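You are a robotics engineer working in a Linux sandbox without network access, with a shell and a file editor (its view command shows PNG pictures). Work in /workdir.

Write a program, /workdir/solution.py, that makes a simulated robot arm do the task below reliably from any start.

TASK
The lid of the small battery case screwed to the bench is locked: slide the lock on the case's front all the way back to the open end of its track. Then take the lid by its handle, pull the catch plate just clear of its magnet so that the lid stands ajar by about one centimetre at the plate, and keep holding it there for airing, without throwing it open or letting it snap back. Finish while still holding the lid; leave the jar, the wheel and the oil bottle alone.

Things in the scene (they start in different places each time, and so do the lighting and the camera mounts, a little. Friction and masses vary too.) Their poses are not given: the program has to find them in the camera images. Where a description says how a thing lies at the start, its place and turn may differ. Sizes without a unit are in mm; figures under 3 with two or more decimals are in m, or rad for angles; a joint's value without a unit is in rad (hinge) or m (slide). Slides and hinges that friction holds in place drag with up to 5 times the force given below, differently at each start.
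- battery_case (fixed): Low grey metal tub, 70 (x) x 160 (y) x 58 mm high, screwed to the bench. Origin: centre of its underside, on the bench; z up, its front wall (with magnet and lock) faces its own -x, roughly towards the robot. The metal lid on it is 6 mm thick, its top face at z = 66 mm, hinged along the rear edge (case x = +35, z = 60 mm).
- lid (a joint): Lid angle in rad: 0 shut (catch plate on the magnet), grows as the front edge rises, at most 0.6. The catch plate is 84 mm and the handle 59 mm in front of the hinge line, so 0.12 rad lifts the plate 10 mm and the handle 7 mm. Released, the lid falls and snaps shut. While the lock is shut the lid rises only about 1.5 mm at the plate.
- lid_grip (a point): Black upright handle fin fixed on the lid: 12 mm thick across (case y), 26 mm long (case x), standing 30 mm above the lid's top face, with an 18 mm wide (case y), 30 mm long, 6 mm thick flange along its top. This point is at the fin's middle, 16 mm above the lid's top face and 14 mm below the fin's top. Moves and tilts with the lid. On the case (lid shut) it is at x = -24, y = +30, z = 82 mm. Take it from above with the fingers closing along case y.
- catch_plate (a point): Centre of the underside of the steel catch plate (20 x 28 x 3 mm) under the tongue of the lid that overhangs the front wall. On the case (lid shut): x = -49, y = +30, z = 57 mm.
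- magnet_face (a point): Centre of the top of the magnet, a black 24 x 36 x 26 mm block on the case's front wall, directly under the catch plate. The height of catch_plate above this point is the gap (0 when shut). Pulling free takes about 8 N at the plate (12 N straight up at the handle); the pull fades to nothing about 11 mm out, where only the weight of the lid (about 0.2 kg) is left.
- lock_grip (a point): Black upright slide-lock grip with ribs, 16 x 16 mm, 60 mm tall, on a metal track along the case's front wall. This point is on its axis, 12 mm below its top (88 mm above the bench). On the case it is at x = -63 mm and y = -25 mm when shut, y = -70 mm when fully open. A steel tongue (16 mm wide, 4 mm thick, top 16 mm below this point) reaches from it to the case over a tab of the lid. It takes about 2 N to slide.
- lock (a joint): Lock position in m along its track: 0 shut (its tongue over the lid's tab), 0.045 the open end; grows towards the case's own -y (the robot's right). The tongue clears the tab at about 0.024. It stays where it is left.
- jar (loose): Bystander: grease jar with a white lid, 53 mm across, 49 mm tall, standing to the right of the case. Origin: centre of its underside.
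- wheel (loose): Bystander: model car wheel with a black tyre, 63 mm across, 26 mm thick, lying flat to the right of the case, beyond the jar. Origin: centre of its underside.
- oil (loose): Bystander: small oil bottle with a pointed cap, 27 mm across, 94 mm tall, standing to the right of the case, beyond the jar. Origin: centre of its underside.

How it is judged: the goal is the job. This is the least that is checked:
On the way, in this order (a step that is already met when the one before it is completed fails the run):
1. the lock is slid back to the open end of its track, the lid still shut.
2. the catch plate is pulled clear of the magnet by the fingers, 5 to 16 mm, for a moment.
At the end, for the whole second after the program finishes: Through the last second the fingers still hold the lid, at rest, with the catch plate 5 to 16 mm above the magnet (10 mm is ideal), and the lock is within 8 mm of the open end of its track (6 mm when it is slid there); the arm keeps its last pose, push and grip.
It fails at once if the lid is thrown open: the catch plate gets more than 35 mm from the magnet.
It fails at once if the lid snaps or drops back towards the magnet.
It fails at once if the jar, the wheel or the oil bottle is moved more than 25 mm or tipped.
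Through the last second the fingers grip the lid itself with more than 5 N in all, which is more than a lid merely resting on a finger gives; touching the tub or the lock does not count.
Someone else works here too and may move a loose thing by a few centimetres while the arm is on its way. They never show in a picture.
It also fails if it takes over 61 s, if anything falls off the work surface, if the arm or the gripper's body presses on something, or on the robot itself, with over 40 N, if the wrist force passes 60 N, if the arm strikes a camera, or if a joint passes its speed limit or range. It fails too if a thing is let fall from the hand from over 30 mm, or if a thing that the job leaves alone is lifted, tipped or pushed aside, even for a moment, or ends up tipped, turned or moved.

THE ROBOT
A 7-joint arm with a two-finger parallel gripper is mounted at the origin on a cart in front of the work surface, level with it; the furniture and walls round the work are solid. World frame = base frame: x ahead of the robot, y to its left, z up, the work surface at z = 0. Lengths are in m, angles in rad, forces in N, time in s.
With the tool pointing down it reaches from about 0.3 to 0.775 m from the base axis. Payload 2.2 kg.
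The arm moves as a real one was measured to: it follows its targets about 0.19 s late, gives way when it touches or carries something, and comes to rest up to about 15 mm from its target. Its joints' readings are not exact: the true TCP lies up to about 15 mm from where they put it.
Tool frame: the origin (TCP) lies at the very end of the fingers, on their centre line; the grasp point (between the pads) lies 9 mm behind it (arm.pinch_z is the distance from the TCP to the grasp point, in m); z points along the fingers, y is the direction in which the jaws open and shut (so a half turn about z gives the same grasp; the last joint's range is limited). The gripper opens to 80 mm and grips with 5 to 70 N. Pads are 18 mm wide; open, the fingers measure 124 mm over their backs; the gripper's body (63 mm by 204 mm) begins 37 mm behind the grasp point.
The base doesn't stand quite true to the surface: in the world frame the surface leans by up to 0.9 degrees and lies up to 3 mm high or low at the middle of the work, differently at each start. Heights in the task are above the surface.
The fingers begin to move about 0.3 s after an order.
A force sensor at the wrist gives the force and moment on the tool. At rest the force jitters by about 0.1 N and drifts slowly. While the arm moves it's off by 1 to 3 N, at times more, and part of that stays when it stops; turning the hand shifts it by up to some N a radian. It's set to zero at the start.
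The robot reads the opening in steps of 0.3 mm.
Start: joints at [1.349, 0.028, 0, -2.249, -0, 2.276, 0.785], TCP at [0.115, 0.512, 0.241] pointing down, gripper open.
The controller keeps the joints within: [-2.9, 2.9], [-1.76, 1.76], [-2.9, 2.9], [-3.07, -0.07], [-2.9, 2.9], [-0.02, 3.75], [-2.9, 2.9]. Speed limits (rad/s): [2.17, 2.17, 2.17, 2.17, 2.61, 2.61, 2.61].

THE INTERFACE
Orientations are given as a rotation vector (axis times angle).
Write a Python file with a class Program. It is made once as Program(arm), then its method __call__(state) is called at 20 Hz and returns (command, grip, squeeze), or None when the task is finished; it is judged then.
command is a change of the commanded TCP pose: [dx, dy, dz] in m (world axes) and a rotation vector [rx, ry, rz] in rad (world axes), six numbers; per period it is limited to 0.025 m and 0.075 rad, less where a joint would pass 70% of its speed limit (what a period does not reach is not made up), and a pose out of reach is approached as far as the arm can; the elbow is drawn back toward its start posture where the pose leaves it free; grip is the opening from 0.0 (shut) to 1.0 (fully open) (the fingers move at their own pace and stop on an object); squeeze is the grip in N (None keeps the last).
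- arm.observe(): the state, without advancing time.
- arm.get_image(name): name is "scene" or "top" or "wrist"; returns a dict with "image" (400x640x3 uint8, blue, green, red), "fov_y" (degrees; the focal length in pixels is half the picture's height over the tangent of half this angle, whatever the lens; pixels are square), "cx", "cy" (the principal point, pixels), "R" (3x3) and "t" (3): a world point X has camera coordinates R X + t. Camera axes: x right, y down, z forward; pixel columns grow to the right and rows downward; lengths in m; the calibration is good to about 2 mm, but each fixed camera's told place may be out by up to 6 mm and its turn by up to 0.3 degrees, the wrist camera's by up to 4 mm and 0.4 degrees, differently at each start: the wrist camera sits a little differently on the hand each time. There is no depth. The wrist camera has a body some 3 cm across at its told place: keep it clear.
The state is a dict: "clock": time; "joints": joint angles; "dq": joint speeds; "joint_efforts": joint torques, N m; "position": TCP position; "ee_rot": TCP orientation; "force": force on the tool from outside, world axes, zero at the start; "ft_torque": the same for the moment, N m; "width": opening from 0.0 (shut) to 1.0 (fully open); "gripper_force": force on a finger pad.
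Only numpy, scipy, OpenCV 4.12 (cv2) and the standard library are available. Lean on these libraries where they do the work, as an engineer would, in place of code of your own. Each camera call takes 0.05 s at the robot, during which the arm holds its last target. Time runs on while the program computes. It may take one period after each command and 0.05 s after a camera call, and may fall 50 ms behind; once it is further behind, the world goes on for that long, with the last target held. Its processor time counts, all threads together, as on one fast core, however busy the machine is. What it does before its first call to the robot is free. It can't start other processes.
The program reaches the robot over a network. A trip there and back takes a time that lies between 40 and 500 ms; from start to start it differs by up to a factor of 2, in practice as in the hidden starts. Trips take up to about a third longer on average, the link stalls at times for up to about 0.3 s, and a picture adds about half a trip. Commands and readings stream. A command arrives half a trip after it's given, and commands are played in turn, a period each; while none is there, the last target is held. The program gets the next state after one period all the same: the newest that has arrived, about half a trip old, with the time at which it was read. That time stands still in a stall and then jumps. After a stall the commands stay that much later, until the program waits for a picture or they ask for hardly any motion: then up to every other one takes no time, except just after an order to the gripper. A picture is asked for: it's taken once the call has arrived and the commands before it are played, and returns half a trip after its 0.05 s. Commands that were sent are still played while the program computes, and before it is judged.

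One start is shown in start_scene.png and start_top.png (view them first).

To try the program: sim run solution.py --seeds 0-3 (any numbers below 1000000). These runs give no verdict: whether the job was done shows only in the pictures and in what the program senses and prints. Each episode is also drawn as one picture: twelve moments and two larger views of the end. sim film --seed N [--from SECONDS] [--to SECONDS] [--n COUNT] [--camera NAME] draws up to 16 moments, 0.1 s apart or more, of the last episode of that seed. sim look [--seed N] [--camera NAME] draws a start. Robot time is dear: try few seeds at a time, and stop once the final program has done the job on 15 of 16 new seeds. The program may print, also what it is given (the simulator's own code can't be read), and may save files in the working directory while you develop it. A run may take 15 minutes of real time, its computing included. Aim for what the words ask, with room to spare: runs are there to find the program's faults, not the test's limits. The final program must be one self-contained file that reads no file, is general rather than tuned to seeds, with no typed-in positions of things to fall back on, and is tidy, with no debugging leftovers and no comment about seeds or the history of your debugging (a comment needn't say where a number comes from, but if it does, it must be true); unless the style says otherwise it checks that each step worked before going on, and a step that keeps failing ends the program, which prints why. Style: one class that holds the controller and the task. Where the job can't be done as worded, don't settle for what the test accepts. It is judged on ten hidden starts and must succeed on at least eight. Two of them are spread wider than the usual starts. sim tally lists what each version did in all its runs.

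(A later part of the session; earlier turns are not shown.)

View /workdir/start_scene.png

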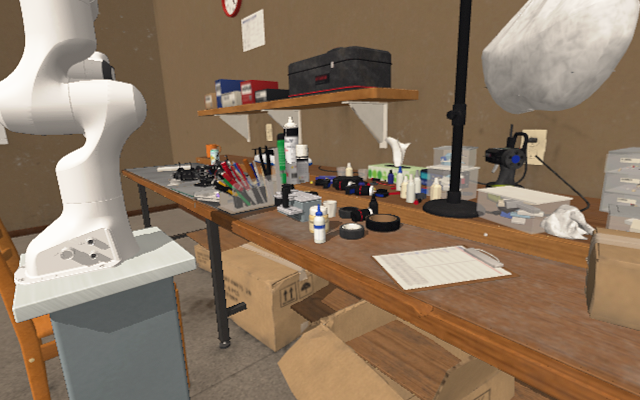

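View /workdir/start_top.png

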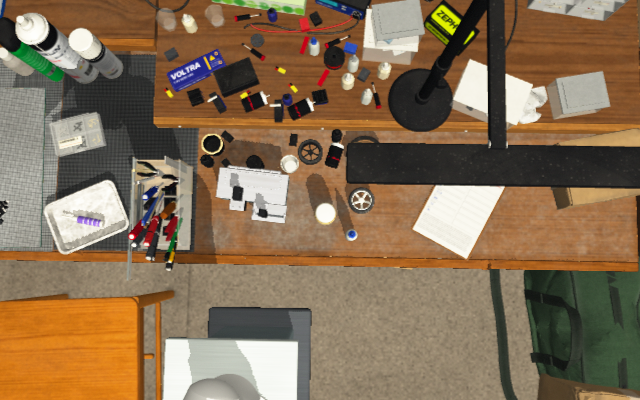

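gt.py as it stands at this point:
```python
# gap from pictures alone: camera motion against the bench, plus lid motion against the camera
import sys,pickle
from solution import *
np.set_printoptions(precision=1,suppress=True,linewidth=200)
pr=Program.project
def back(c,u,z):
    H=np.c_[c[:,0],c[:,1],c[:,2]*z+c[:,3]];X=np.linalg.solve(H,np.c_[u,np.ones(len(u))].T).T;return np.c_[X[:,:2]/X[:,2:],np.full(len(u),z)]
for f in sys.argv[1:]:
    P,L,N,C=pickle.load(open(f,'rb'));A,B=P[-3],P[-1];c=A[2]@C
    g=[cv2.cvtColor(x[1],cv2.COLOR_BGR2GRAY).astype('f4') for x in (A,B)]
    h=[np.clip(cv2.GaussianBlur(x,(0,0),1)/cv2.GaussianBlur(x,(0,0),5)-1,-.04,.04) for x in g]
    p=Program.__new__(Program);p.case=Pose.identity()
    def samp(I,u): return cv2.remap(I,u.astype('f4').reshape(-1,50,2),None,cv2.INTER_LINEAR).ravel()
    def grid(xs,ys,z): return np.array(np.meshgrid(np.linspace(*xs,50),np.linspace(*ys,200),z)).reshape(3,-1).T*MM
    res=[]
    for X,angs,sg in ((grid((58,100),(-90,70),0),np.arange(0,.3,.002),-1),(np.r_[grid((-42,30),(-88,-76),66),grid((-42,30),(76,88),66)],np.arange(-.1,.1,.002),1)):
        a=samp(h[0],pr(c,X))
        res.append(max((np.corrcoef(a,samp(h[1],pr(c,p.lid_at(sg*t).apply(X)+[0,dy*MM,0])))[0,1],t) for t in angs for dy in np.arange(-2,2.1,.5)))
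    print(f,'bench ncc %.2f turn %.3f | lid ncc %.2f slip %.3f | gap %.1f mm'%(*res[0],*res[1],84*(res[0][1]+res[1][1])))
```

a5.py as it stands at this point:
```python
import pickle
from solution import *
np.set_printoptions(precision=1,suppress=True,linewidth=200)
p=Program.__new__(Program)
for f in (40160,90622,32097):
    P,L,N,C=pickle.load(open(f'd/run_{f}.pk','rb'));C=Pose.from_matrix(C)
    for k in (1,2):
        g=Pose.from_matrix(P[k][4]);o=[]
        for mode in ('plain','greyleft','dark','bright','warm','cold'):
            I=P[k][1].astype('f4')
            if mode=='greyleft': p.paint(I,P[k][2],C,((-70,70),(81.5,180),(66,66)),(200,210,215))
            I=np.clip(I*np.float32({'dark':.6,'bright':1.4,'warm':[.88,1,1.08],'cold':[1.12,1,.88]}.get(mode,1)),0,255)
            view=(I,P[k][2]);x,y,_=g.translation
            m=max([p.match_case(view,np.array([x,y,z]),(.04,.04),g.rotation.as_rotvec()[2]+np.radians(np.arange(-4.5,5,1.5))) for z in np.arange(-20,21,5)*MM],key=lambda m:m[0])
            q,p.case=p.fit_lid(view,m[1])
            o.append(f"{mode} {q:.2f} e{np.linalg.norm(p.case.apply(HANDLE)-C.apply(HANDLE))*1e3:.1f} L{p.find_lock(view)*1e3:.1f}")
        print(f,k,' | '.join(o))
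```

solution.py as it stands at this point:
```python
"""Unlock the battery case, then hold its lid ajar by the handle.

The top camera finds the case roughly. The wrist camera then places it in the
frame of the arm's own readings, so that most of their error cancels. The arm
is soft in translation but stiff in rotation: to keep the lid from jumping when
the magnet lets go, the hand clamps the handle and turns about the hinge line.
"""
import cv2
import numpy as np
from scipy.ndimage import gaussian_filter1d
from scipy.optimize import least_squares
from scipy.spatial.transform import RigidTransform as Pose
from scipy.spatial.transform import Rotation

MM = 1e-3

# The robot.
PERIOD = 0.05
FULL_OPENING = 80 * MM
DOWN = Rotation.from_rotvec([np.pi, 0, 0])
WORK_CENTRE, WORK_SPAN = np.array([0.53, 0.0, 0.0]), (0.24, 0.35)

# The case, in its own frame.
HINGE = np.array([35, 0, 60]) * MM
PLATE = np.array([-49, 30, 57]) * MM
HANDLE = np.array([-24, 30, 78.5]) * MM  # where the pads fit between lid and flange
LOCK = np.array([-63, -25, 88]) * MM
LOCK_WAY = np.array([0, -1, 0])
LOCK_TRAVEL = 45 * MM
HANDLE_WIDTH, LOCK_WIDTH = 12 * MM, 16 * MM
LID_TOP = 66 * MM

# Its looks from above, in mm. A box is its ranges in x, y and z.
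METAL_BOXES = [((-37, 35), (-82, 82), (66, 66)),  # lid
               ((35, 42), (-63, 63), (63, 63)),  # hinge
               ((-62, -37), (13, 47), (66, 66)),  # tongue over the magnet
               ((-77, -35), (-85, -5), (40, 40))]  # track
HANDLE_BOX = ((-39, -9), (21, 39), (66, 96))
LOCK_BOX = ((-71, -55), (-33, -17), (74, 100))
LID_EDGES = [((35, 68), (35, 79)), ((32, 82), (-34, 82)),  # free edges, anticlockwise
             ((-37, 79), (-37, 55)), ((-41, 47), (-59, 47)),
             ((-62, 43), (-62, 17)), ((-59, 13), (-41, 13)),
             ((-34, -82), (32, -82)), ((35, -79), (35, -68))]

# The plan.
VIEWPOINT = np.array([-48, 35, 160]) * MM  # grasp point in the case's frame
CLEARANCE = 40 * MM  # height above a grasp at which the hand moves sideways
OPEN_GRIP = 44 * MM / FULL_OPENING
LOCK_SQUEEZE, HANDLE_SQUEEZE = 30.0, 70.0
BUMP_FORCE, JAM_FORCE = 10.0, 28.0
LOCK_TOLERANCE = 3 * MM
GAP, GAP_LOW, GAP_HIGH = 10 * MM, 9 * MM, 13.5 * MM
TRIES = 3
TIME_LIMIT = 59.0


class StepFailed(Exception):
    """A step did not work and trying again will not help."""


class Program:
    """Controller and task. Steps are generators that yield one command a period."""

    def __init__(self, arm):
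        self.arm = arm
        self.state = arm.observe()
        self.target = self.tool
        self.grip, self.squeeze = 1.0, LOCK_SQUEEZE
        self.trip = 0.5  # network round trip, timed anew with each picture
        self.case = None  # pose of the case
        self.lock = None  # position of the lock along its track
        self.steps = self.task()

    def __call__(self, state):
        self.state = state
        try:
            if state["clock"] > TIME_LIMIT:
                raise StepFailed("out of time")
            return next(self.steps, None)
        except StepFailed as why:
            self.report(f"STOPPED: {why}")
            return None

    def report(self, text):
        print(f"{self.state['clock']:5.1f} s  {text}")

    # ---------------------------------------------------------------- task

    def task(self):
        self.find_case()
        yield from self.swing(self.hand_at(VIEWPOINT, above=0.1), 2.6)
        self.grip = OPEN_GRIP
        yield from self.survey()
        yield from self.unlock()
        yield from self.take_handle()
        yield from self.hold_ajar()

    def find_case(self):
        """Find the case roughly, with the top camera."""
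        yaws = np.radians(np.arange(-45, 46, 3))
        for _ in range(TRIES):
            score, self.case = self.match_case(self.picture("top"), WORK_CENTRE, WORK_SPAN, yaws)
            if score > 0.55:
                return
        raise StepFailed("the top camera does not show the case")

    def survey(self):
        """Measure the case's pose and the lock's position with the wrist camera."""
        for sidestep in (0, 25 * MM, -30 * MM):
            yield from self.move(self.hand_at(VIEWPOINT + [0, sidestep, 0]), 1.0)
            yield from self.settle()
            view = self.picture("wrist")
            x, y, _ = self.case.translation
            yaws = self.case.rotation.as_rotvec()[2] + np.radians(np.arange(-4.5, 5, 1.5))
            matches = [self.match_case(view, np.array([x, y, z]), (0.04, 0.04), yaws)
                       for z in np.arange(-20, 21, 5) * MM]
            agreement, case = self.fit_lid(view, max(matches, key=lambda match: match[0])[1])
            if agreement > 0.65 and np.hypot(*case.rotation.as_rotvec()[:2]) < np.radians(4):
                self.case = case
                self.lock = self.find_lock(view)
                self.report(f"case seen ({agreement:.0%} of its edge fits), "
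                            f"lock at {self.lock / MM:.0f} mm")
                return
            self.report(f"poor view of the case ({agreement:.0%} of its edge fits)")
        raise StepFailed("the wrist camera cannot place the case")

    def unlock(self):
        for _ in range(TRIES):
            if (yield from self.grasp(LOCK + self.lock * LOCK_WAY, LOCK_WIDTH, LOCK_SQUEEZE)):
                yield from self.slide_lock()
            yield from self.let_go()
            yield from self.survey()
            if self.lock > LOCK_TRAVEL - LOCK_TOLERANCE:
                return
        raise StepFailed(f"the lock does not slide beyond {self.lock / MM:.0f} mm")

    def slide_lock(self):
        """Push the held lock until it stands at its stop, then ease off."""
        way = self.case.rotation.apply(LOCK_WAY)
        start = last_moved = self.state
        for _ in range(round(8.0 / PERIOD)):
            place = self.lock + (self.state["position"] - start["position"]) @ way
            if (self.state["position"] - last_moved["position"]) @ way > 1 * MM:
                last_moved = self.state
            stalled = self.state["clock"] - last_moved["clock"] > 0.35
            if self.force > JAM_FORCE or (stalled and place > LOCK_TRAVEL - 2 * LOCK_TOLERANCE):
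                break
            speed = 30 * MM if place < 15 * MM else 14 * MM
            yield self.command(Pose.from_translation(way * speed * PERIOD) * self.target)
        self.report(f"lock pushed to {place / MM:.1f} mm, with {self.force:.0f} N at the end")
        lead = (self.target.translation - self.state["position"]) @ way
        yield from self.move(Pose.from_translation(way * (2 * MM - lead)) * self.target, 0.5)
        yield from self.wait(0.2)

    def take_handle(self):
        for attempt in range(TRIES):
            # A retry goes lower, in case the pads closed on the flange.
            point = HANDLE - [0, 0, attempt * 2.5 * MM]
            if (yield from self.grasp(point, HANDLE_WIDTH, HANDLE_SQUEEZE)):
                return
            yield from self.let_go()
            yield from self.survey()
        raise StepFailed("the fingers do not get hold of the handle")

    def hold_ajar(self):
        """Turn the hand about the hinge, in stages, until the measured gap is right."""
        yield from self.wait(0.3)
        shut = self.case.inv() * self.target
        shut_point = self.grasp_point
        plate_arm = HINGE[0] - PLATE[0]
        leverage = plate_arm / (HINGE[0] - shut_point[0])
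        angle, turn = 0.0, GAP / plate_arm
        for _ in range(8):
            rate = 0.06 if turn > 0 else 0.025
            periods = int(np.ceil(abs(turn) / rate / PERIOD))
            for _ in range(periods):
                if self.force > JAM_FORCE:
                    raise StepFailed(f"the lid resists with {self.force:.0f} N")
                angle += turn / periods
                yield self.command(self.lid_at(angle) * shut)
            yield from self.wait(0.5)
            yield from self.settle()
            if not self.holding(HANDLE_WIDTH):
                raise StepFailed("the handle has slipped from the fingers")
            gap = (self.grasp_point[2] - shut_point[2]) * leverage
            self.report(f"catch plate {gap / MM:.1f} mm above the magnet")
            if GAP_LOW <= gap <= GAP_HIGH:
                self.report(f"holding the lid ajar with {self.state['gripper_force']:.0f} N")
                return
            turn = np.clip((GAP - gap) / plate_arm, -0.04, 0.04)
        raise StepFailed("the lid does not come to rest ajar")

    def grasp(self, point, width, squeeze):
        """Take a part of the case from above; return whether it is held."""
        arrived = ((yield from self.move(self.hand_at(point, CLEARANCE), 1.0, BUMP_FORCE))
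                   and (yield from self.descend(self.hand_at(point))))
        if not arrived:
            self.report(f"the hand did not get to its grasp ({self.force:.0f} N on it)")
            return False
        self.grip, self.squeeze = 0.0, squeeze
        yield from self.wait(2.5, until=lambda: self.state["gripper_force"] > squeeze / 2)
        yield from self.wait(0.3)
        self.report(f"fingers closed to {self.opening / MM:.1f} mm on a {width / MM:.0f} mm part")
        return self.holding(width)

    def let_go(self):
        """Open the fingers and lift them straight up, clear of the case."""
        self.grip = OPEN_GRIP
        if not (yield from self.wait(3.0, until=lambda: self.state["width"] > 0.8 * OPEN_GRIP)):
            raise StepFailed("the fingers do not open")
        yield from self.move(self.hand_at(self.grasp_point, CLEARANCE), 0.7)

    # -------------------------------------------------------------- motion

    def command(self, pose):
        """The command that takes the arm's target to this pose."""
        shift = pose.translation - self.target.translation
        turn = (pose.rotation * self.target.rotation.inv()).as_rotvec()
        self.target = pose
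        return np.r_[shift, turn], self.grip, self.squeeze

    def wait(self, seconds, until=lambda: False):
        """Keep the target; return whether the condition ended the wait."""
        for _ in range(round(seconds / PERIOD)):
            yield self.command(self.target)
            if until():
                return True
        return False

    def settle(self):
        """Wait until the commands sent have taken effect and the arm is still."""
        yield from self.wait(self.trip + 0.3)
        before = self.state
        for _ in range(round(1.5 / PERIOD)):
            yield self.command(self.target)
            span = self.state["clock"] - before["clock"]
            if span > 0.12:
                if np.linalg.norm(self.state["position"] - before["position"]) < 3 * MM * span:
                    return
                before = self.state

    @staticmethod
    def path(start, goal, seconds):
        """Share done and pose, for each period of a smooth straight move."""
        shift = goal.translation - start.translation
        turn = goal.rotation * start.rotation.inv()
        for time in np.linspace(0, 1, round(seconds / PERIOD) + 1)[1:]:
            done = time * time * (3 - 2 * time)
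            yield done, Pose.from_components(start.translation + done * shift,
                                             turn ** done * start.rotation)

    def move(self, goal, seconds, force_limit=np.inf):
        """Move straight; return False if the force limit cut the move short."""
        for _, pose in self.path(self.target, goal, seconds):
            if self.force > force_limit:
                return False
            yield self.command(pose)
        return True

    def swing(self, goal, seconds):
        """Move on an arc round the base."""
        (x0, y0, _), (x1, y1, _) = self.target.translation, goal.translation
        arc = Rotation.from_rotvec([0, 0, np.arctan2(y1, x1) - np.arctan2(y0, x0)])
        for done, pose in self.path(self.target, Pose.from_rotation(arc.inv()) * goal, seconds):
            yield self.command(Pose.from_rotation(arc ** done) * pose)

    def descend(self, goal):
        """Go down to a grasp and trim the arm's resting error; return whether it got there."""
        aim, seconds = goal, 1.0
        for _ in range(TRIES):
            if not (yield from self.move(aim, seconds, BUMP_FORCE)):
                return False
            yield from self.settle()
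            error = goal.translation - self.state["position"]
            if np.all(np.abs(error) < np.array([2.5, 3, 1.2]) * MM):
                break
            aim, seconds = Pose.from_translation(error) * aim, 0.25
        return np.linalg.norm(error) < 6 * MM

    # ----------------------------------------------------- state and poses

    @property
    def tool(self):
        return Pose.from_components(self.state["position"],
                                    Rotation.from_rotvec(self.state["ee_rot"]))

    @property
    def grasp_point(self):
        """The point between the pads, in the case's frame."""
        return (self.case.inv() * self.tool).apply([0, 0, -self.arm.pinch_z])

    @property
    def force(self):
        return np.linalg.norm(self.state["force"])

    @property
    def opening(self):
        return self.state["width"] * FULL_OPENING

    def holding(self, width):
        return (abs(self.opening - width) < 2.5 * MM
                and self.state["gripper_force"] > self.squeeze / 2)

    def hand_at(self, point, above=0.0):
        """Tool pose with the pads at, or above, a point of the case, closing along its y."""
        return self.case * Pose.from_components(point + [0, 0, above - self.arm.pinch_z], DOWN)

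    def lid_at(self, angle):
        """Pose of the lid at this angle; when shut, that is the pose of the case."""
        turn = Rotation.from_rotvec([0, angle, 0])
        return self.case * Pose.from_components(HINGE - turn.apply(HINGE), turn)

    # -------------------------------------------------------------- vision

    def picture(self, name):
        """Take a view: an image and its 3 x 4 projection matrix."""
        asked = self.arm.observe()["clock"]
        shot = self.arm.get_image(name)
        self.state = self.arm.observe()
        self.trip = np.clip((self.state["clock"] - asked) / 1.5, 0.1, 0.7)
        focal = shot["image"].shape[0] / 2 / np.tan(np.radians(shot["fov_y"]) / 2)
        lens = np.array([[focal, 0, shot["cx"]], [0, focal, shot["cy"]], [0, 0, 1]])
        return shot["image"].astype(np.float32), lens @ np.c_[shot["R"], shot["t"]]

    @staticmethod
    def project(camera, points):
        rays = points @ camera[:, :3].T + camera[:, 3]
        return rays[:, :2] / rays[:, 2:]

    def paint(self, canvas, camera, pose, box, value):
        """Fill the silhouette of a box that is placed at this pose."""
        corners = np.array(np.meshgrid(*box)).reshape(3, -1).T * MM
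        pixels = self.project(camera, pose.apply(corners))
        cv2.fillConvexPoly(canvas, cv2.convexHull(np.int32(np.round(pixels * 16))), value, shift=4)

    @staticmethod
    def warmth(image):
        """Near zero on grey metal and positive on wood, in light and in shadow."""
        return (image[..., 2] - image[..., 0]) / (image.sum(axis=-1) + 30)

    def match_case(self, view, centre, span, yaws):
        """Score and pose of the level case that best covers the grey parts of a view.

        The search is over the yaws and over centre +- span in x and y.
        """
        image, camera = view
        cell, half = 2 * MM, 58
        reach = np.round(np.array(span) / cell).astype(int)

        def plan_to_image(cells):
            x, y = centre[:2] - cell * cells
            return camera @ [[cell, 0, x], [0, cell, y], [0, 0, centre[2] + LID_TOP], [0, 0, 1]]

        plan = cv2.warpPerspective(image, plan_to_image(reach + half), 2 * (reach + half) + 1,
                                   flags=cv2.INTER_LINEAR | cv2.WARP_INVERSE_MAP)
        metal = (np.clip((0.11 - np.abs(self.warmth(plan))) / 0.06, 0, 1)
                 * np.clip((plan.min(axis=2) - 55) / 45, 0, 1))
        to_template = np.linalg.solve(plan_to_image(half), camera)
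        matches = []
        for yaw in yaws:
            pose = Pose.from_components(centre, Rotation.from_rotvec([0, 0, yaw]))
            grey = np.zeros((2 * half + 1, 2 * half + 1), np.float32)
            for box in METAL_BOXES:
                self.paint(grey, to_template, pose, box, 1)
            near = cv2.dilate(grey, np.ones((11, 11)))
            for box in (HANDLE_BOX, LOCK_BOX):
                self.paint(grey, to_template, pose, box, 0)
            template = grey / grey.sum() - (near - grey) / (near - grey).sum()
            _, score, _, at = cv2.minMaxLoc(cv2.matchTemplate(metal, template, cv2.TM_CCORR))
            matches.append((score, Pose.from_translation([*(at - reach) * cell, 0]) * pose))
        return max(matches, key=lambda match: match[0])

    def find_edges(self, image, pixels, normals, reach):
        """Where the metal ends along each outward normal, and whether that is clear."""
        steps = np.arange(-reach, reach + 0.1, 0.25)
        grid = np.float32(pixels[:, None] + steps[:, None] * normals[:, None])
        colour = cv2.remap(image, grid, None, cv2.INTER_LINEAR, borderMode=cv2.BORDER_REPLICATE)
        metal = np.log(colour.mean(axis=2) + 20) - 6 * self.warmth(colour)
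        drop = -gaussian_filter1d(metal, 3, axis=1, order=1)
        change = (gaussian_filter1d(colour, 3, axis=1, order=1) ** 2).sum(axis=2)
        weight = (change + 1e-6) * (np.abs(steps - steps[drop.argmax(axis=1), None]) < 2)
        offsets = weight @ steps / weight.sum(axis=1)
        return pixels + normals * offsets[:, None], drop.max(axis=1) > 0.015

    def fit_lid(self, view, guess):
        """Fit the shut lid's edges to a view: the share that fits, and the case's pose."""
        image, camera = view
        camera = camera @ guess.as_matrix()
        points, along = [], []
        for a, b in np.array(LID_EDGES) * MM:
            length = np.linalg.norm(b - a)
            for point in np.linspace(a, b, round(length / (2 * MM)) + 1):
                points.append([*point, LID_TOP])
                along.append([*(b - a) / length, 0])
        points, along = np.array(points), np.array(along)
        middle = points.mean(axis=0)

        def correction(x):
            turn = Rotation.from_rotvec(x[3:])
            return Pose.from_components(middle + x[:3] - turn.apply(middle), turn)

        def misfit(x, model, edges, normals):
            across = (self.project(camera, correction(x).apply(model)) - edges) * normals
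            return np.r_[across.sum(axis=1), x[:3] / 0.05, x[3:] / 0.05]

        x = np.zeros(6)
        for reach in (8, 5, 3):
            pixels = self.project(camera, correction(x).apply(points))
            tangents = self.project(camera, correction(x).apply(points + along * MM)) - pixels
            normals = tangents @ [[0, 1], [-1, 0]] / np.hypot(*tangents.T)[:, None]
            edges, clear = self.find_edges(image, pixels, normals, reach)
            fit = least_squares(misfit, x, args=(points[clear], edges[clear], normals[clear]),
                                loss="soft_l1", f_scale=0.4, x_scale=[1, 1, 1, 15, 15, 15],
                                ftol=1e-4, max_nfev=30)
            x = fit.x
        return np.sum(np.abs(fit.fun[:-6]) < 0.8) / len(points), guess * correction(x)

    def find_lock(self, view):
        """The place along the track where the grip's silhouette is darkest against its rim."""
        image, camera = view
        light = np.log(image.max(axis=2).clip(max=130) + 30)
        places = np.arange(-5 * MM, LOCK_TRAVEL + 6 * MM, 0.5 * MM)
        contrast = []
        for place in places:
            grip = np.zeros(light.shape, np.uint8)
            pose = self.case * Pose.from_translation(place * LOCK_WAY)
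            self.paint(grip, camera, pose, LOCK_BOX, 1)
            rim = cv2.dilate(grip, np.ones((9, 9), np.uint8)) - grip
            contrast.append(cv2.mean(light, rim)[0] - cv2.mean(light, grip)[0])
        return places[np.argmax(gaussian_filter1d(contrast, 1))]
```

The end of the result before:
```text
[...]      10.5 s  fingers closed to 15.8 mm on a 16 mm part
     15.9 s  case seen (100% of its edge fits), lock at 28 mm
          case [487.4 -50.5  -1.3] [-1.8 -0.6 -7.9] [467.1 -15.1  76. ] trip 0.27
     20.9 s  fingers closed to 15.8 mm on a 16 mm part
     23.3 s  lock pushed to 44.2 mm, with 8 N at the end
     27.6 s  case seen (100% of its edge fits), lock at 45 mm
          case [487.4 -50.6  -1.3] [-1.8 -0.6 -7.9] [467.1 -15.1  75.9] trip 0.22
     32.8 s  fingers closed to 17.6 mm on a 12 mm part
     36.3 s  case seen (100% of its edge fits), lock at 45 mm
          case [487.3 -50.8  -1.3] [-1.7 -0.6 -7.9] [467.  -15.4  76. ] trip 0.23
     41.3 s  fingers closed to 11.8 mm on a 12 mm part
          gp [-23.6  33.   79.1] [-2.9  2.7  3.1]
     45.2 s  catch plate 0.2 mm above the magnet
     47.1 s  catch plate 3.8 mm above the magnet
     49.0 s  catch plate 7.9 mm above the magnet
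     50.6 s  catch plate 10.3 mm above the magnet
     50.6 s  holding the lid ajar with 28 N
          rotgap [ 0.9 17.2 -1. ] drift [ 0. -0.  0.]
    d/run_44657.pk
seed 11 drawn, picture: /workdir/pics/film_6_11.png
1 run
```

```bash
cd /workdir; python3 gt.py d/run_44657.pk; python3 - <<'E'
s=open('solution.py').read()
def rep(a,b):
    global s
    assert s.count(a)==1,a
    s=s.replace(a,b)
rep("""        for _ in range(TRIES):
            score, self.case = self.match_case(self.picture("top"), WORK_CENTRE, WORK_SPAN, yaws)
""","""        for tint in (0, 0.05, -0.05):
            view = self.picture("top")
            score, self.case = self.match_case(view, WORK_CENTRE, WORK_SPAN, yaws, tint)
""")
rep("""            x, y, _ = self.case.translation
            yaws = self.case.rotation.as_rotvec()[2] + np.radians(np.arange(-4.5, 5, 1.5))
            matches = [self.match_case(view, np.array([x, y, z]), (0.04, 0.04), yaws)
                       for z in np.arange(-20, 21, 5) * MM]
            agreement, case = self.fit_lid(view, max(matches, key=lambda match: match[0])[1])
""","""            agreement, case = self.fit_lid(view, self.match_near(view, self.case))
""")
rep("def match_case(self, view, centre, span, yaws):","def match_case(self, view, centre, span, yaws, tint):")
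rep("""centre +- span in x and y.
""","""centre +- span in x and y.
        The tint is the warmth that grey has in this light.
""")
rep("np.abs(self.warmth(plan)))","np.abs(self.warmth(plan) - tint))")
rep("""    def find_edges(""",'''    def match_near(self, view, guess):
        """The best match close to a rough pose, whose height may be out too."""
        image, camera = view
        lid = np.zeros(image.shape[:2], np.uint8)
        self.paint(lid, camera, guess, LID_BOX, 1)
        tint = float(np.median(self.warmth(image[lid > 0])))
        x, y, _ = guess.translation
        yaws = guess.rotation.as_rotvec()[2] + np.radians(np.arange(-4.5, 5, 1.5))
        matches = [self.match_case(view, np.array([x, y, z]), (0.04, 0.04), yaws, tint)
                   for z in np.arange(-20, 21, 5) * MM]
        return max(matches, key=lambda match: match[0])[1]

    def find_edges(''')
rep("""METAL_BOXES = [((-37, 35), (-82, 82), (66, 66)),  # lid
""","""LID_BOX = ((-37, 35), (-82, 82), (66, 66))
METAL_BOXES = [LID_BOX,
""")
rep("(0.24, 0.35)\n","(0.24, 0.35)  # the area in reach\n")
open('solution.py','w').write(s)
t=open('a5.py').read().split('\n')
t=[l for l in t if 'm=max(' not in l]
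open('a5.py','w').write('\n'.join(t).replace("m[1])","p.match_near(view,Pose.from_translation([.012,-.012,0])*g))"))
E
python3 a5.py
```

```text
d/run_44657.pk bench ncc 0.23 turn 0.068 | lid ncc 0.25 slip -0.028 | gap 3.4 mm
40160 1 plain 1.00 e0.4 L3.0 | greyleft 0.83 e0.7 L3.0 | dark 1.00 e0.4 L3.0 | bright 1.00 e0.4 L3.0 | warm 1.00 e0.3 L3.0 | cold 1.00 e0.4 L3.0
40160 2 plain 0.98 e0.4 L45.0 | greyleft 0.80 e0.7 L45.0 | dark 0.98 e0.4 L45.0 | bright 0.98 e0.6 L45.0 | warm 0.98 e0.4 L45.0 | cold 0.98 e0.4 L45.0
90622 1 plain 1.00 e0.3 L10.0 | greyleft 0.73 e0.3 L10.0 | dark 1.00 e0.3 L10.0 | bright 1.00 e0.3 L10.0 | warm 0.99 e0.3 L10.0 | cold 1.00 e0.3 L10.0
90622 2 plain 1.00 e0.2 L44.5 | greyleft 0.73 e0.2 L44.5 | dark 1.00 e0.2 L44.5 | bright 1.00 e0.2 L45.0 | warm 0.98 e0.2 L45.0 | cold 1.00 e0.2 L44.5
32097 1 plain 0.98 e1.0 L0.5 | greyleft 0.68 e1.0 L-0.0 | dark 0.98 e1.0 L0.5 | bright 0.98 e1.2 L-0.0 | warm 0.98 e1.0 L0.5 | cold 0.98 e1.1 L0.5
32097 2 plain 1.00 e0.1 L45.0 | greyleft 0.81 e0.5 L45.0 | dark 1.00 e0.1 L45.0 | bright 1.00 e0.4 L45.0 | warm 1.00 e0.1 L45.0 | cold 1.00 e0.1 L45.0
```

```bash
cd /workdir; cat > gt.py <<'E'
# gap from pictures alone: twist of the lid about the pads, then turn of the bench about the hinge
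import sys,pickle
from solution import *
pr=Program.project
p=Program.__new__(Program);p.case=Pose.identity()
def samp(I,u): return cv2.remap(I,u.astype('f4').reshape(-1,50,2),None,cv2.INTER_LINEAR).ravel()
def grid(xs,ys,z): return np.array(np.meshgrid(np.linspace(*xs,50),np.linspace(*ys,120),z)).reshape(3,-1).T*MM
def tw(s,dy):
    R=Rotation.from_rotvec([0,s,0]);return Pose.from_components(HANDLE-R.apply(HANDLE)+[0,dy*MM,0],R)
for f in sys.argv[1:]:
    P,L,N,C=pickle.load(open(f,'rb'));A,B=P[-3],P[-1];c=A[2]@C
    g=[cv2.cvtColor(x[1],cv2.COLOR_BGR2GRAY).astype('f4') for x in (A,B)]
    h=[np.clip(cv2.GaussianBlur(x,(0,0),1.3)/cv2.GaussianBlur(x,(0,0),6)-1,-.04,.04) for x in g]
    D=np.arange(-2,2.1,.5)
    X=np.r_[grid((-42,38),(-86,-66),66),grid((-42,38),(66,86),66),grid((28,40),(-60,60),65)];a=samp(h[0],pr(c,X))
    n1,s=max((np.corrcoef(a,samp(h[1],pr(c,tw(s,d).apply(X))))[0,1],s) for s in np.arange(-.2,.05,.002) for d in D)
    X=grid((58,100),(-90,70),0);a=samp(h[0],pr(c,X))
    n2,t=max((np.corrcoef(a,samp(h[1],pr(c,(tw(s,d)*p.lid_at(-t)).apply(X))))[0,1],t) for t in np.arange(0,.3,.002) for d in D)
    print(f,f'lid ncc {n1:.2f} twist {s:.3f} | bench ncc {n2:.2f} angle {t:.3f} | gap {84*t:.1f} mm')
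    cv2.imwrite('m.png',np.hstack([A[1],B[1]]))
E
python3 gt.py d/run_40160.pk d/run_90622.pk d/run_32097.pk d/run_44657.pk
```

View /workdir/m.png

```text
d/run_40160.pk lid ncc 0.59 twist -0.006 | bench ncc 0.46 angle 0.114 | gap 9.6 mm
d/run_90622.pk lid ncc 0.89 twist -0.006 | bench ncc 0.47 angle 0.106 | gap 8.9 mm
d/run_32097.pk lid ncc 0.68 twist -0.004 | bench ncc 0.70 angle 0.098 | gap 8.2 mm
d/run_44657.pk lid ncc 0.62 twist -0.082 | bench ncc 0.21 angle 0.000 | gap 0.0 mm
```

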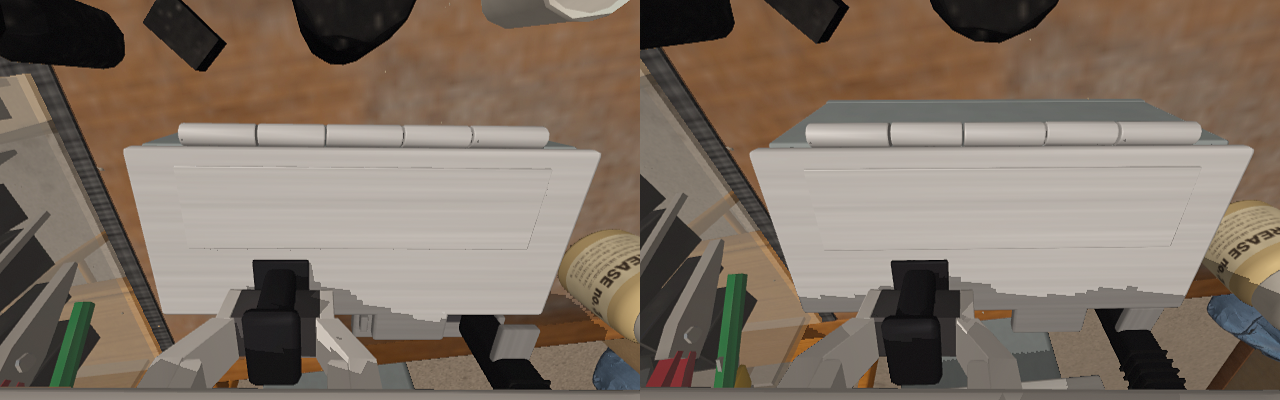

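```bash
cd /workdir; cat > gt2.py <<'E'
# last picture only: fit the lid's outline, then find the angle that puts the tub's rear foot on its edge
import sys,pickle,solution
from solution import *
solution.LID_EDGES[:]=[((35,68),(35,79)),((32,82),(-34,82)),((-37,79),(-37,62)),((-37,-5),(-37,-12)),((-37,-50),(-37,-60)),((-34,-82),(32,-82)),((35,-79),(35,-68))]
p=Program.__new__(Program)
for f in sys.argv[1:]:
    P,L,N,C=pickle.load(open(f,'rb'));B=P[-1];I=B[1].astype('f4');p.case=Pose.from_matrix(C)
    lid=p.lid_at(.11)
    for _ in range(2): q,lid=p.fit_lid((I,B[2]),lid)
    p.case=lid;G=cv2.GaussianBlur(-cv2.Sobel(p.warmth(I),-1,0,1),(0,0),.8)
    X=np.linspace([35,-65,0],[35,65,0],100)*MM
    v,t=max((cv2.remap(G,p.project(B[2],p.lid_at(-t).apply(X)).astype('f4')[None],None,1).mean(),t) for t in np.arange(.04,.25,.002))
    print(f,f'fit {q:.2f} edge {v:.2f} gap {84*t:.1f}')
E
python3 gt2.py d/run_40160.pk d/run_90622.pk d/run_32097.pk d/run_44657.pk; sim run solution.py --seeds 1000-1003
```

```text
d/run_40160.pk fit 0.98 edge 0.52 gap 10.4
d/run_90622.pk fit 0.94 edge 0.32 gap 9.6
d/run_32097.pk fit 0.93 edge 0.35 gap 10.1
d/run_44657.pk fit 0.93 edge 0.49 gap 9.7
seed 1000: ran (30.0 s, 0.41 s of it while the program computed)
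  peaks (forces smoothed over 0.04 s; joint_speed as a share of its limit): {'wrist_N': 12.72, 'joint_speed': 0.25}
  printed:
      5.0 s  case seen (99% of its edge fits), lock at 2 mm
     10.0 s  fingers closed to 15.8 mm on a 16 mm part
     13.2 s  lock pushed to 44.8 mm, with 9 N at the end
     17.6 s  case seen (100% of its edge fits), lock at 45 mm
     23.1 s  fingers closed to 11.6 mm on a 12 mm part
     26.7 s  catch plate 7.3 mm above the magnet
     28.5 s  catch plate 10.1 mm above the magnet
     28.5 s  holding the lid ajar with 70 N
seed 1001: ran (28.97 s, 0.42 s of it while the program computed)
  peaks (forces smoothed over 0.04 s; joint_speed as a share of its limit): {'wrist_N': 10.14, 'joint_speed': 0.28}
  printed:
      5.1 s  case seen (100% of its edge fits), lock at 1 mm
     10.1 s  fingers closed to 15.8 mm on a 16 mm part
     13.2 s  lock pushed to 43.7 mm, with 8 N at the end
     17.4 s  case seen (99% of its edge fits), lock at 45 mm
     22.4 s  fingers closed to 11.6 mm on a 12 mm part
     25.8 s  catch plate 7.7 mm above the magnet
     27.5 s  catch plate 10.3 mm above the magnet
     27.5 s  holding the lid ajar with 70 N
seed 1002: ran (28.96 s, 0.42 s of it while the program computed)
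  peaks (forces smoothed over 0.04 s; joint_speed as a share of its limit): {'wrist_N': 9.19, 'joint_speed': 0.27}
  printed:
      4.8 s  case seen (100% of its edge fits), lock at -0 mm
      9.8 s  fingers closed to 15.8 mm on a 16 mm part
     13.0 s  lock pushed to 45.1 mm, with 8 N at the end
     17.2 s  case seen (100% of its edge fits), lock at 45 mm
     22.2 s  fingers closed to 11.6 mm on a 12 mm part
     25.7 s  catch plate 7.3 mm above the magnet
     27.4 s  catch plate 10.1 mm above the magnet
     27.4 s  holding the lid ajar with 70 N
seed 1003: ran (29.15 s, 0.42 s of it while the program computed)
  peaks (forces smoothed over 0.04 s; joint_speed as a share of its limit): {'wrist_N': 8.93, 'joint_speed': 0.27}
  printed:
      4.9 s  case seen (98% of its edge fits), lock at 6 mm
     10.0 s  fingers closed to 15.8 mm on a 16 mm part
     12.8 s  lock pushed to 44.5 mm, with 6 N at the end
     17.1 s  case seen (99% of its edge fits), lock at 45 mm
     22.5 s  fingers closed to 11.6 mm on a 12 mm part
     26.0 s  catch plate 7.8 mm above the magnet
     27.7 s  catch plate 10.3 mm above the magnet
     27.7 s  holding the lid ajar with 70 N
seed 1000 drawn, picture: /workdir/pics/film_10_1000.png
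seed 1001 drawn, picture: /workdir/pics/film_10_1001.png
seed 1002 drawn, picture: /workdir/pics/film_10_1002.png
seed 1003 drawn, picture: /workdir/pics/film_10_1003.png
4 run
```

```bash
cd /workdir; sim run solution.py --seeds 1004-1009
```

View /workdir/pics/film_10_1000.png

```text
seed 1004: ran (28.62 s, 0.4 s of it while the program computed)
  peaks (forces smoothed over 0.04 s; joint_speed as a share of its limit): {'wrist_N': 12.8, 'joint_speed': 0.23}
  printed:
      4.7 s  case seen (100% of its edge fits), lock at 4 mm
      9.4 s  fingers closed to 15.8 mm on a 16 mm part
     12.7 s  lock pushed to 45.3 mm, with 11 N at the end
     16.8 s  case seen (100% of its edge fits), lock at 45 mm
     22.1 s  fingers closed to 11.6 mm on a 12 mm part
     25.5 s  catch plate 7.5 mm above the magnet
     27.2 s  catch plate 10.1 mm above the magnet
     27.2 s  holding the lid ajar with 70 N
seed 1005: ran (28.98 s, 0.42 s of it while the program computed)
  peaks (forces smoothed over 0.04 s; joint_speed as a share of its limit): {'wrist_N': 14.82, 'joint_speed': 0.24}
  printed:
      4.8 s  case seen (99% of its edge fits), lock at 9 mm
      9.6 s  fingers closed to 15.8 mm on a 16 mm part
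     12.8 s  lock pushed to 46.1 mm, with 14 N at the end
     17.0 s  case seen (100% of its edge fits), lock at 45 mm
     22.1 s  fingers closed to 11.6 mm on a 12 mm part
     25.7 s  catch plate 7.1 mm above the magnet
     27.5 s  catch plate 9.9 mm above the magnet
     27.5 s  holding the lid ajar with 70 N
seed 1006: ran (45.41 s, 0.94 s of it while the program computed)
  peaks (forces smoothed over 0.04 s; joint_speed as a share of its limit): {'wrist_N': 15.87, 'joint_speed': 0.24}
  printed:
      5.0 s  case seen (100% of its edge fits), lock at 4 mm
     10.0 s  fingers closed to 15.8 mm on a 16 mm part
     13.2 s  lock pushed to 46.2 mm, with 9 N at the end
     17.6 s  case seen (99% of its edge fits), lock at 45 mm
     22.7 s  fingers closed to 20.4 mm on a 12 mm part
     26.5 s  case seen (100% of its edge fits), lock at 45 mm
     32.4 s  fingers closed to 20.4 mm on a 12 mm part
     36.1 s  case seen (100% of its edge fits), lock at 45 mm
     40.8 s  the hand did not get to its grasp (16 N on it)
     43.8 s  case seen (100% of its edge fits), lock at 45 mm
     43.8 s  STOPPED: the fingers do not get hold of the handle
seed 1007: ran (28.65 s, 0.42 s of it while the program computed)
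  peaks (forces smoothed over 0.04 s; joint_speed as a share of its limit): {'wrist_N': 13.88, 'joint_speed': 0.24}
  printed:
      4.7 s  case seen (100% of its edge fits), lock at 7 mm
      9.6 s  fingers closed to 15.8 mm on a 16 mm part
     12.9 s  lock pushed to 46.0 mm, with 12 N at the end
     17.0 s  case seen (100% of its edge fits), lock at 45 mm
     22.0 s  fingers closed to 11.6 mm on a 12 mm part
     25.4 s  catch plate 7.0 mm above the magnet
     27.2 s  catch plate 10.0 mm above the magnet
     27.2 s  holding the lid ajar with 70 N
seed 1008: ran (29.3 s, 0.42 s of it while the program computed)
  peaks (forces smoothed over 0.04 s; joint_speed as a share of its limit): {'wrist_N': 11.49, 'joint_speed': 0.24}
  printed:
      5.1 s  case seen (100% of its edge fits), lock at 4 mm
     10.2 s  fingers closed to 15.8 mm on a 16 mm part
     13.3 s  lock pushed to 46.0 mm, with 9 N at the end
     17.6 s  case seen (100% of its edge fits), lock at 45 mm
     22.6 s  fingers closed to 11.6 mm on a 12 mm part
     26.1 s  catch plate 7.2 mm above the magnet
     27.8 s  catch plate 10.1 mm above the magnet
     27.8 s  holding the lid ajar with 70 N
seed 1009: ran (28.73 s, 0.43 s of it while the program computed)
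  peaks (forces smoothed over 0.04 s; joint_speed as a share of its limit): {'wrist_N': 12.15, 'joint_speed': 0.25}
  printed:
      4.8 s  case seen (100% of its edge fits), lock at 9 mm
      9.6 s  fingers closed to 15.8 mm on a 16 mm part
     12.9 s  lock pushed to 46.6 mm, with 11 N at the end
     17.1 s  case seen (100% of its edge fits), lock at 45 mm
     22.1 s  fingers closed to 11.6 mm on a 12 mm part
     25.6 s  catch plate 7.6 mm above the magnet
     27.3 s  catch plate 10.2 mm above the magnet
     27.3 s  holding the lid ajar with 70 N
seed 1004 drawn, picture: /workdir/pics/film_16_1004.png
seed 1005 drawn, picture: /workdir/pics/film_16_1005.png
seed 1006 drawn, picture: /workdir/pics/film_16_1006.png
seed 1007 drawn, picture: /workdir/pics/film_16_1007.png
seed 1008 drawn, picture: /workdir/pics/film_16_1008.png
seed 1009 drawn, picture: /workdir/pics/film_16_1009.png
6 run
```

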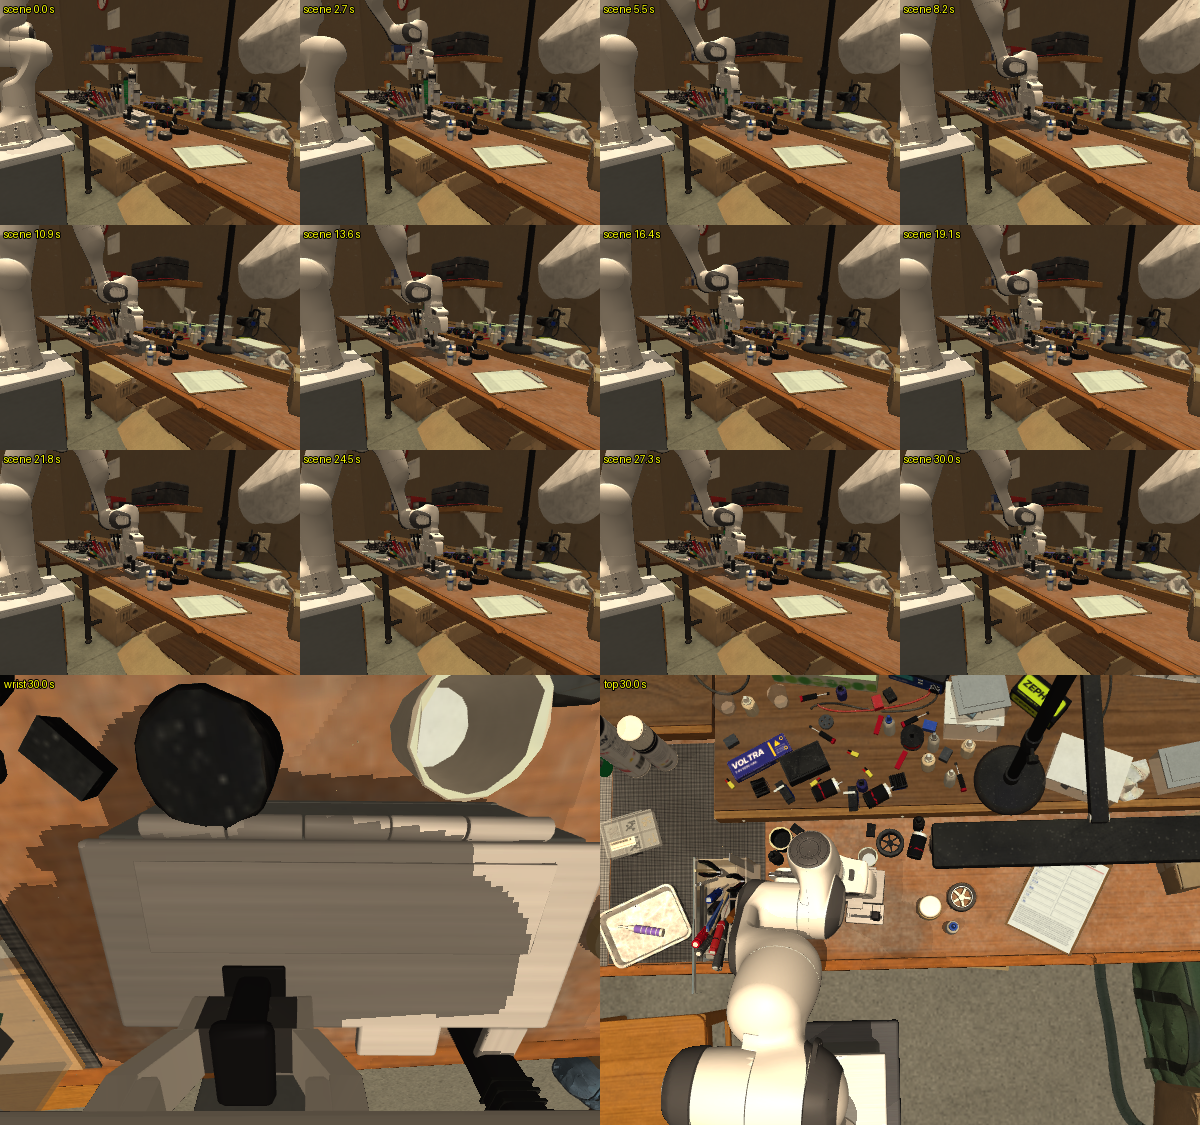

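```bash
cd /workdir; f=$(sim film --seed 1006 --from 21.8 --to 22.8 --n 2 --camera wrist | grep -o '/workdir.*png'); python3 -c "
import cv2,pickle,numpy as np
a=cv2.imread('$f');print(a.shape);a=cv2.resize(a,None,fx=1600/a.shape[1],fy=1600/a.shape[1],interpolation=cv2.INTER_CUBIC)
b=pickle.load(open('d/run_3408.pk','rb'))[0][4][1][130:240,20:220];b=cv2.resize(b,None,fx=8,fy=8,interpolation=cv2.INTER_CUBIC)
cv2.imwrite('m.png',(255*(np.vstack([a,b])/255)**.5).astype('u1'))"
```

View /workdir/m.png

```text
(450, 1200, 3)
```

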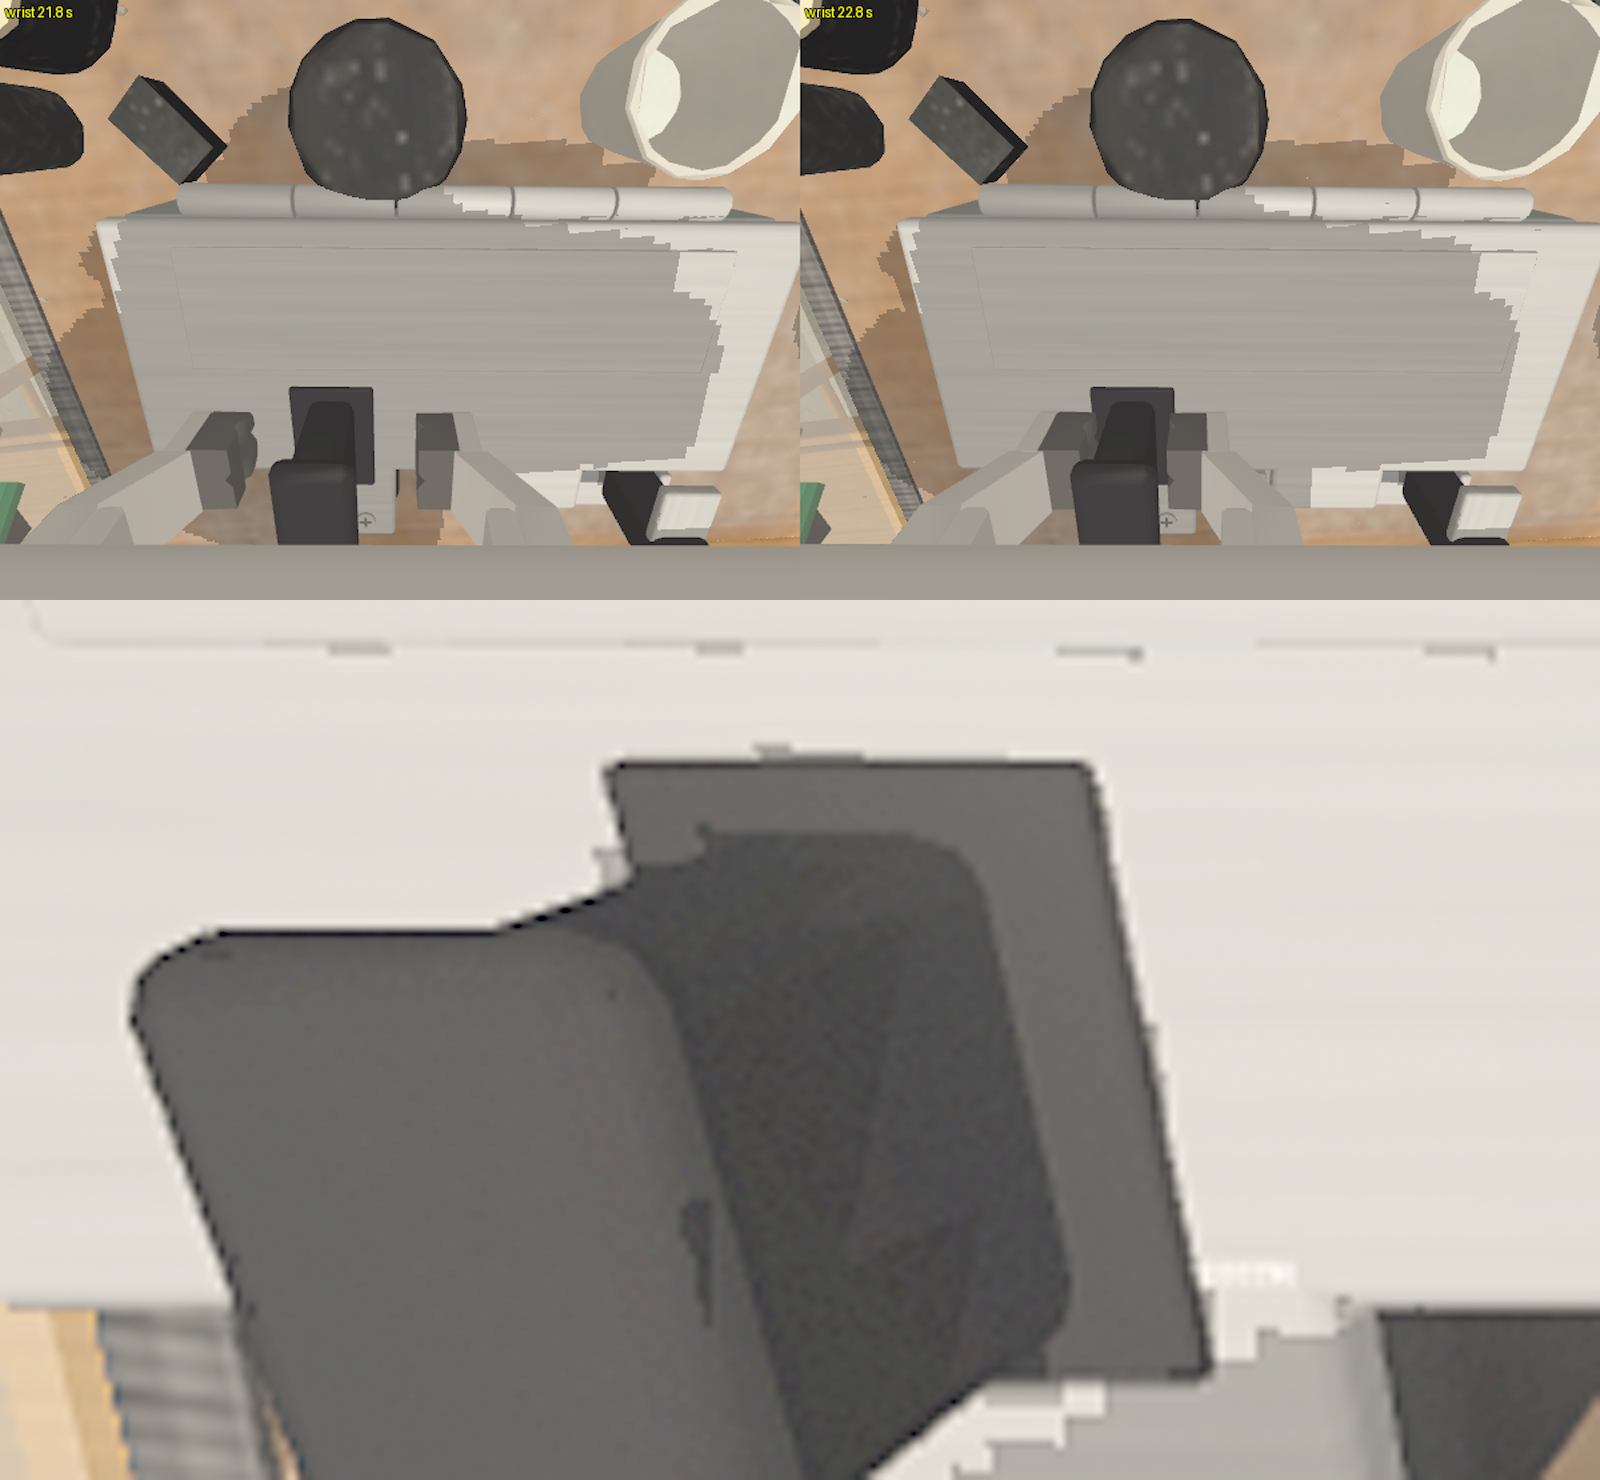

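```bash
cd /workdir; python3 - <<'E'
s=open('solution.py').read()
def rep(a,b):
    global s
    assert s.count(a)==1,a
    s=s.replace(a,b)
def between(a,b,new):
    global s
    i,j=s.index(a),s.index(b); s=s[:i]+new+s[j:]
rep("78.5]) * MM  # where the pads fit between lid and flange","79.5]) * MM  # where the pads fit between its foot and flange")
rep("HANDLE_WIDTH, LOCK_WIDTH = 12 * MM, 16 * MM\n","LOCK_WIDTH = 16 * MM\nFIN_WIDTH, FLANGE_WIDTH, FOOT_WIDTH = 12 * MM, 18 * MM, 20.5 * MM  # parts of the handle\n")
rep("""            if (yield from self.grasp(LOCK + self.lock * LOCK_WAY, LOCK_WIDTH, LOCK_SQUEEZE)):
""","""            if ((yield from self.approach(LOCK + self.lock * LOCK_WAY))
                    and (yield from self.close_on(LOCK_WIDTH, LOCK_SQUEEZE))):
""")
between("    def take_handle(","    def hold_ajar(",'''    def take_handle(self):
        for _ in range(TRIES):
            if (yield from self.approach(HANDLE)) and (yield from self.clamp_fin()):
                return
            yield from self.let_go()
            yield from self.survey()
        raise StepFailed("the fingers do not get hold of the handle")

    def clamp_fin(self):
        """Close on the fin; go higher if the foot stops the pads, lower if the flange does."""
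        for step in np.array([3, 2.5, 2]) * MM:
            if (yield from self.close_on(FIN_WIDTH, HANDLE_SQUEEZE)):
                return True
            if self.opening < FIN_WIDTH:
                return False
            on_foot = self.opening > (FLANGE_WIDTH + FOOT_WIDTH) / 2
            point = np.r_[HANDLE[:2], self.grasp_point[2] + (step if on_foot else -step)]
            yield from self.open_fingers()
            if not (yield from self.reach(self.hand_at(point), 0.3, JAM_FORCE)):
                return False
        return (yield from self.close_on(FIN_WIDTH, HANDLE_SQUEEZE))

''')
rep("self.holding(HANDLE_WIDTH)","self.holding(FIN_WIDTH)")
between("    def grasp(","        self.grip, self.squeeze = 0.0, squeeze",'''    def approach(self, point):
        """Bring the open pads to a point of the case from above; return whether they got there."""
        arrived = ((yield from self.move(self.hand_at(point, CLEARANCE), 1.0, BUMP_FORCE))
                   and (yield from self.reach(self.hand_at(point), 1.0, BUMP_FORCE)))
        if not arrived:
            self.report(f"the hand did not get to its grasp ({self.force:.0f} N on it)")
        return arrived

    def close_on(self, width, squeeze):
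        """Close the fingers; return whether they hold a part of this width."""
''')
between("    def let_go(","    # -------------------------------------------------------------- motion",'''    def open_fingers(self):
        self.grip = OPEN_GRIP
        if not (yield from self.wait(3.0, until=lambda: self.state["width"] > 0.8 * OPEN_GRIP)):
            raise StepFailed("the fingers do not open")

    def let_go(self):
        """Open the fingers and lift them straight up, clear of the case."""
        yield from self.open_fingers()
        yield from self.move(self.hand_at(self.grasp_point, CLEARANCE), 0.7)

''')
rep('''    def descend(self, goal):
        """Go down to a grasp and trim the arm's resting error; return whether it got there."""
        aim, seconds = goal, 1.0
''','''    def reach(self, goal, seconds, force_limit):
        """Move straight and trim the arm's resting error; return whether it got there."""
        aim = goal
''')
rep("self.move(aim, seconds, BUMP_FORCE)","self.move(aim, seconds, force_limit)")
open('solution.py','w').write(s)
E
grep -n "HANDLE_WIDTH\|descend\|self.grasp(" solution.py
cat solution.py devtail.py > stress.py; echo "HANDLE=HANDLE-[0,0,.0015]" >> stress.py; sim run stress.py --seeds 1006
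cat solution.py devtail.py > stress.py; echo "HANDLE=HANDLE+[0,0,.004]" >> stress.py; sim run stress.py --seeds 1
```

```text
seed 1006: ran (36.61 s, 0.41 s of it while the program computed)
  peaks (forces smoothed over 0.04 s; joint_speed as a share of its limit): {'wrist_N': 9.62, 'joint_speed': 0.24}
  printed:
      5.0 s  case seen (100% of its edge fits), lock at 4 mm
          case [520.4 -69.4   3.2] [-0.5 -1.1 -4.4] [497.3 -36.9  80.5] trip 0.26
     10.0 s  fingers closed to 15.8 mm on a 16 mm part
     13.2 s  lock pushed to 46.2 mm, with 9 N at the end
     17.6 s  case seen (99% of its edge fits), lock at 45 mm
          case [520.2 -69.2   3. ] [-0.6 -1.1 -4.3] [497.1 -36.6  80.2] trip 0.25
     22.7 s  fingers closed to 20.4 mm on a 12 mm part
     27.7 s  fingers closed to 11.6 mm on a 12 mm part
          gp [-22.4  30.   81.8] [-0.5  1.1 -0.5]
     31.6 s  catch plate 7.7 mm above the magnet
     33.3 s  catch plate 10.1 mm above the magnet
     33.3 s  holding the lid ajar with 70 N
          rotgap [ 0.2 10.5 -0.2] drift [ 0. -0.  0.]
    d/run_93132.pk
seed 1006 drawn, picture: /workdir/pics/film_17_1006.png
1 run
seed 1: ran (35.07 s, 0.45 s of it while the program computed)
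  peaks (forces smoothed over 0.04 s; joint_speed as a share of its limit): {'wrist_N': 13.39, 'joint_speed': 0.24}
  printed:
      4.8 s  case seen (99% of its edge fits), lock at 1 mm
          case [483.5 -30.3   3.2] [-1.2  0.5  9. ] [455.6  -2.6  86.3] trip 0.21
      9.8 s  fingers closed to 15.8 mm on a 16 mm part
     13.3 s  lock pushed to 46.6 mm, with 12 N at the end
     17.5 s  case seen (100% of its edge fits), lock at 45 mm
          case [483.1 -30.8   3.1] [-1.3  0.5  9.1] [455.3  -3.   86.2] trip 0.22
     22.5 s  fingers closed to 16.6 mm on a 12 mm part
     26.3 s  fingers closed to 11.6 mm on a 12 mm part
          gp [-24.7  29.2  80.7] [-1.5 -0.5  0.9]
     30.1 s  catch plate 7.0 mm above the magnet
     31.9 s  catch plate 10.2 mm above the magnet
     31.9 s  holding the lid ajar with 70 N
          rotgap [-0.5 10.3 -0.2] drift [ 0. -0.  0.]
    d/run_3408.pk
seed 1 drawn, picture: /workdir/pics/film_18_1.png
1 run
```

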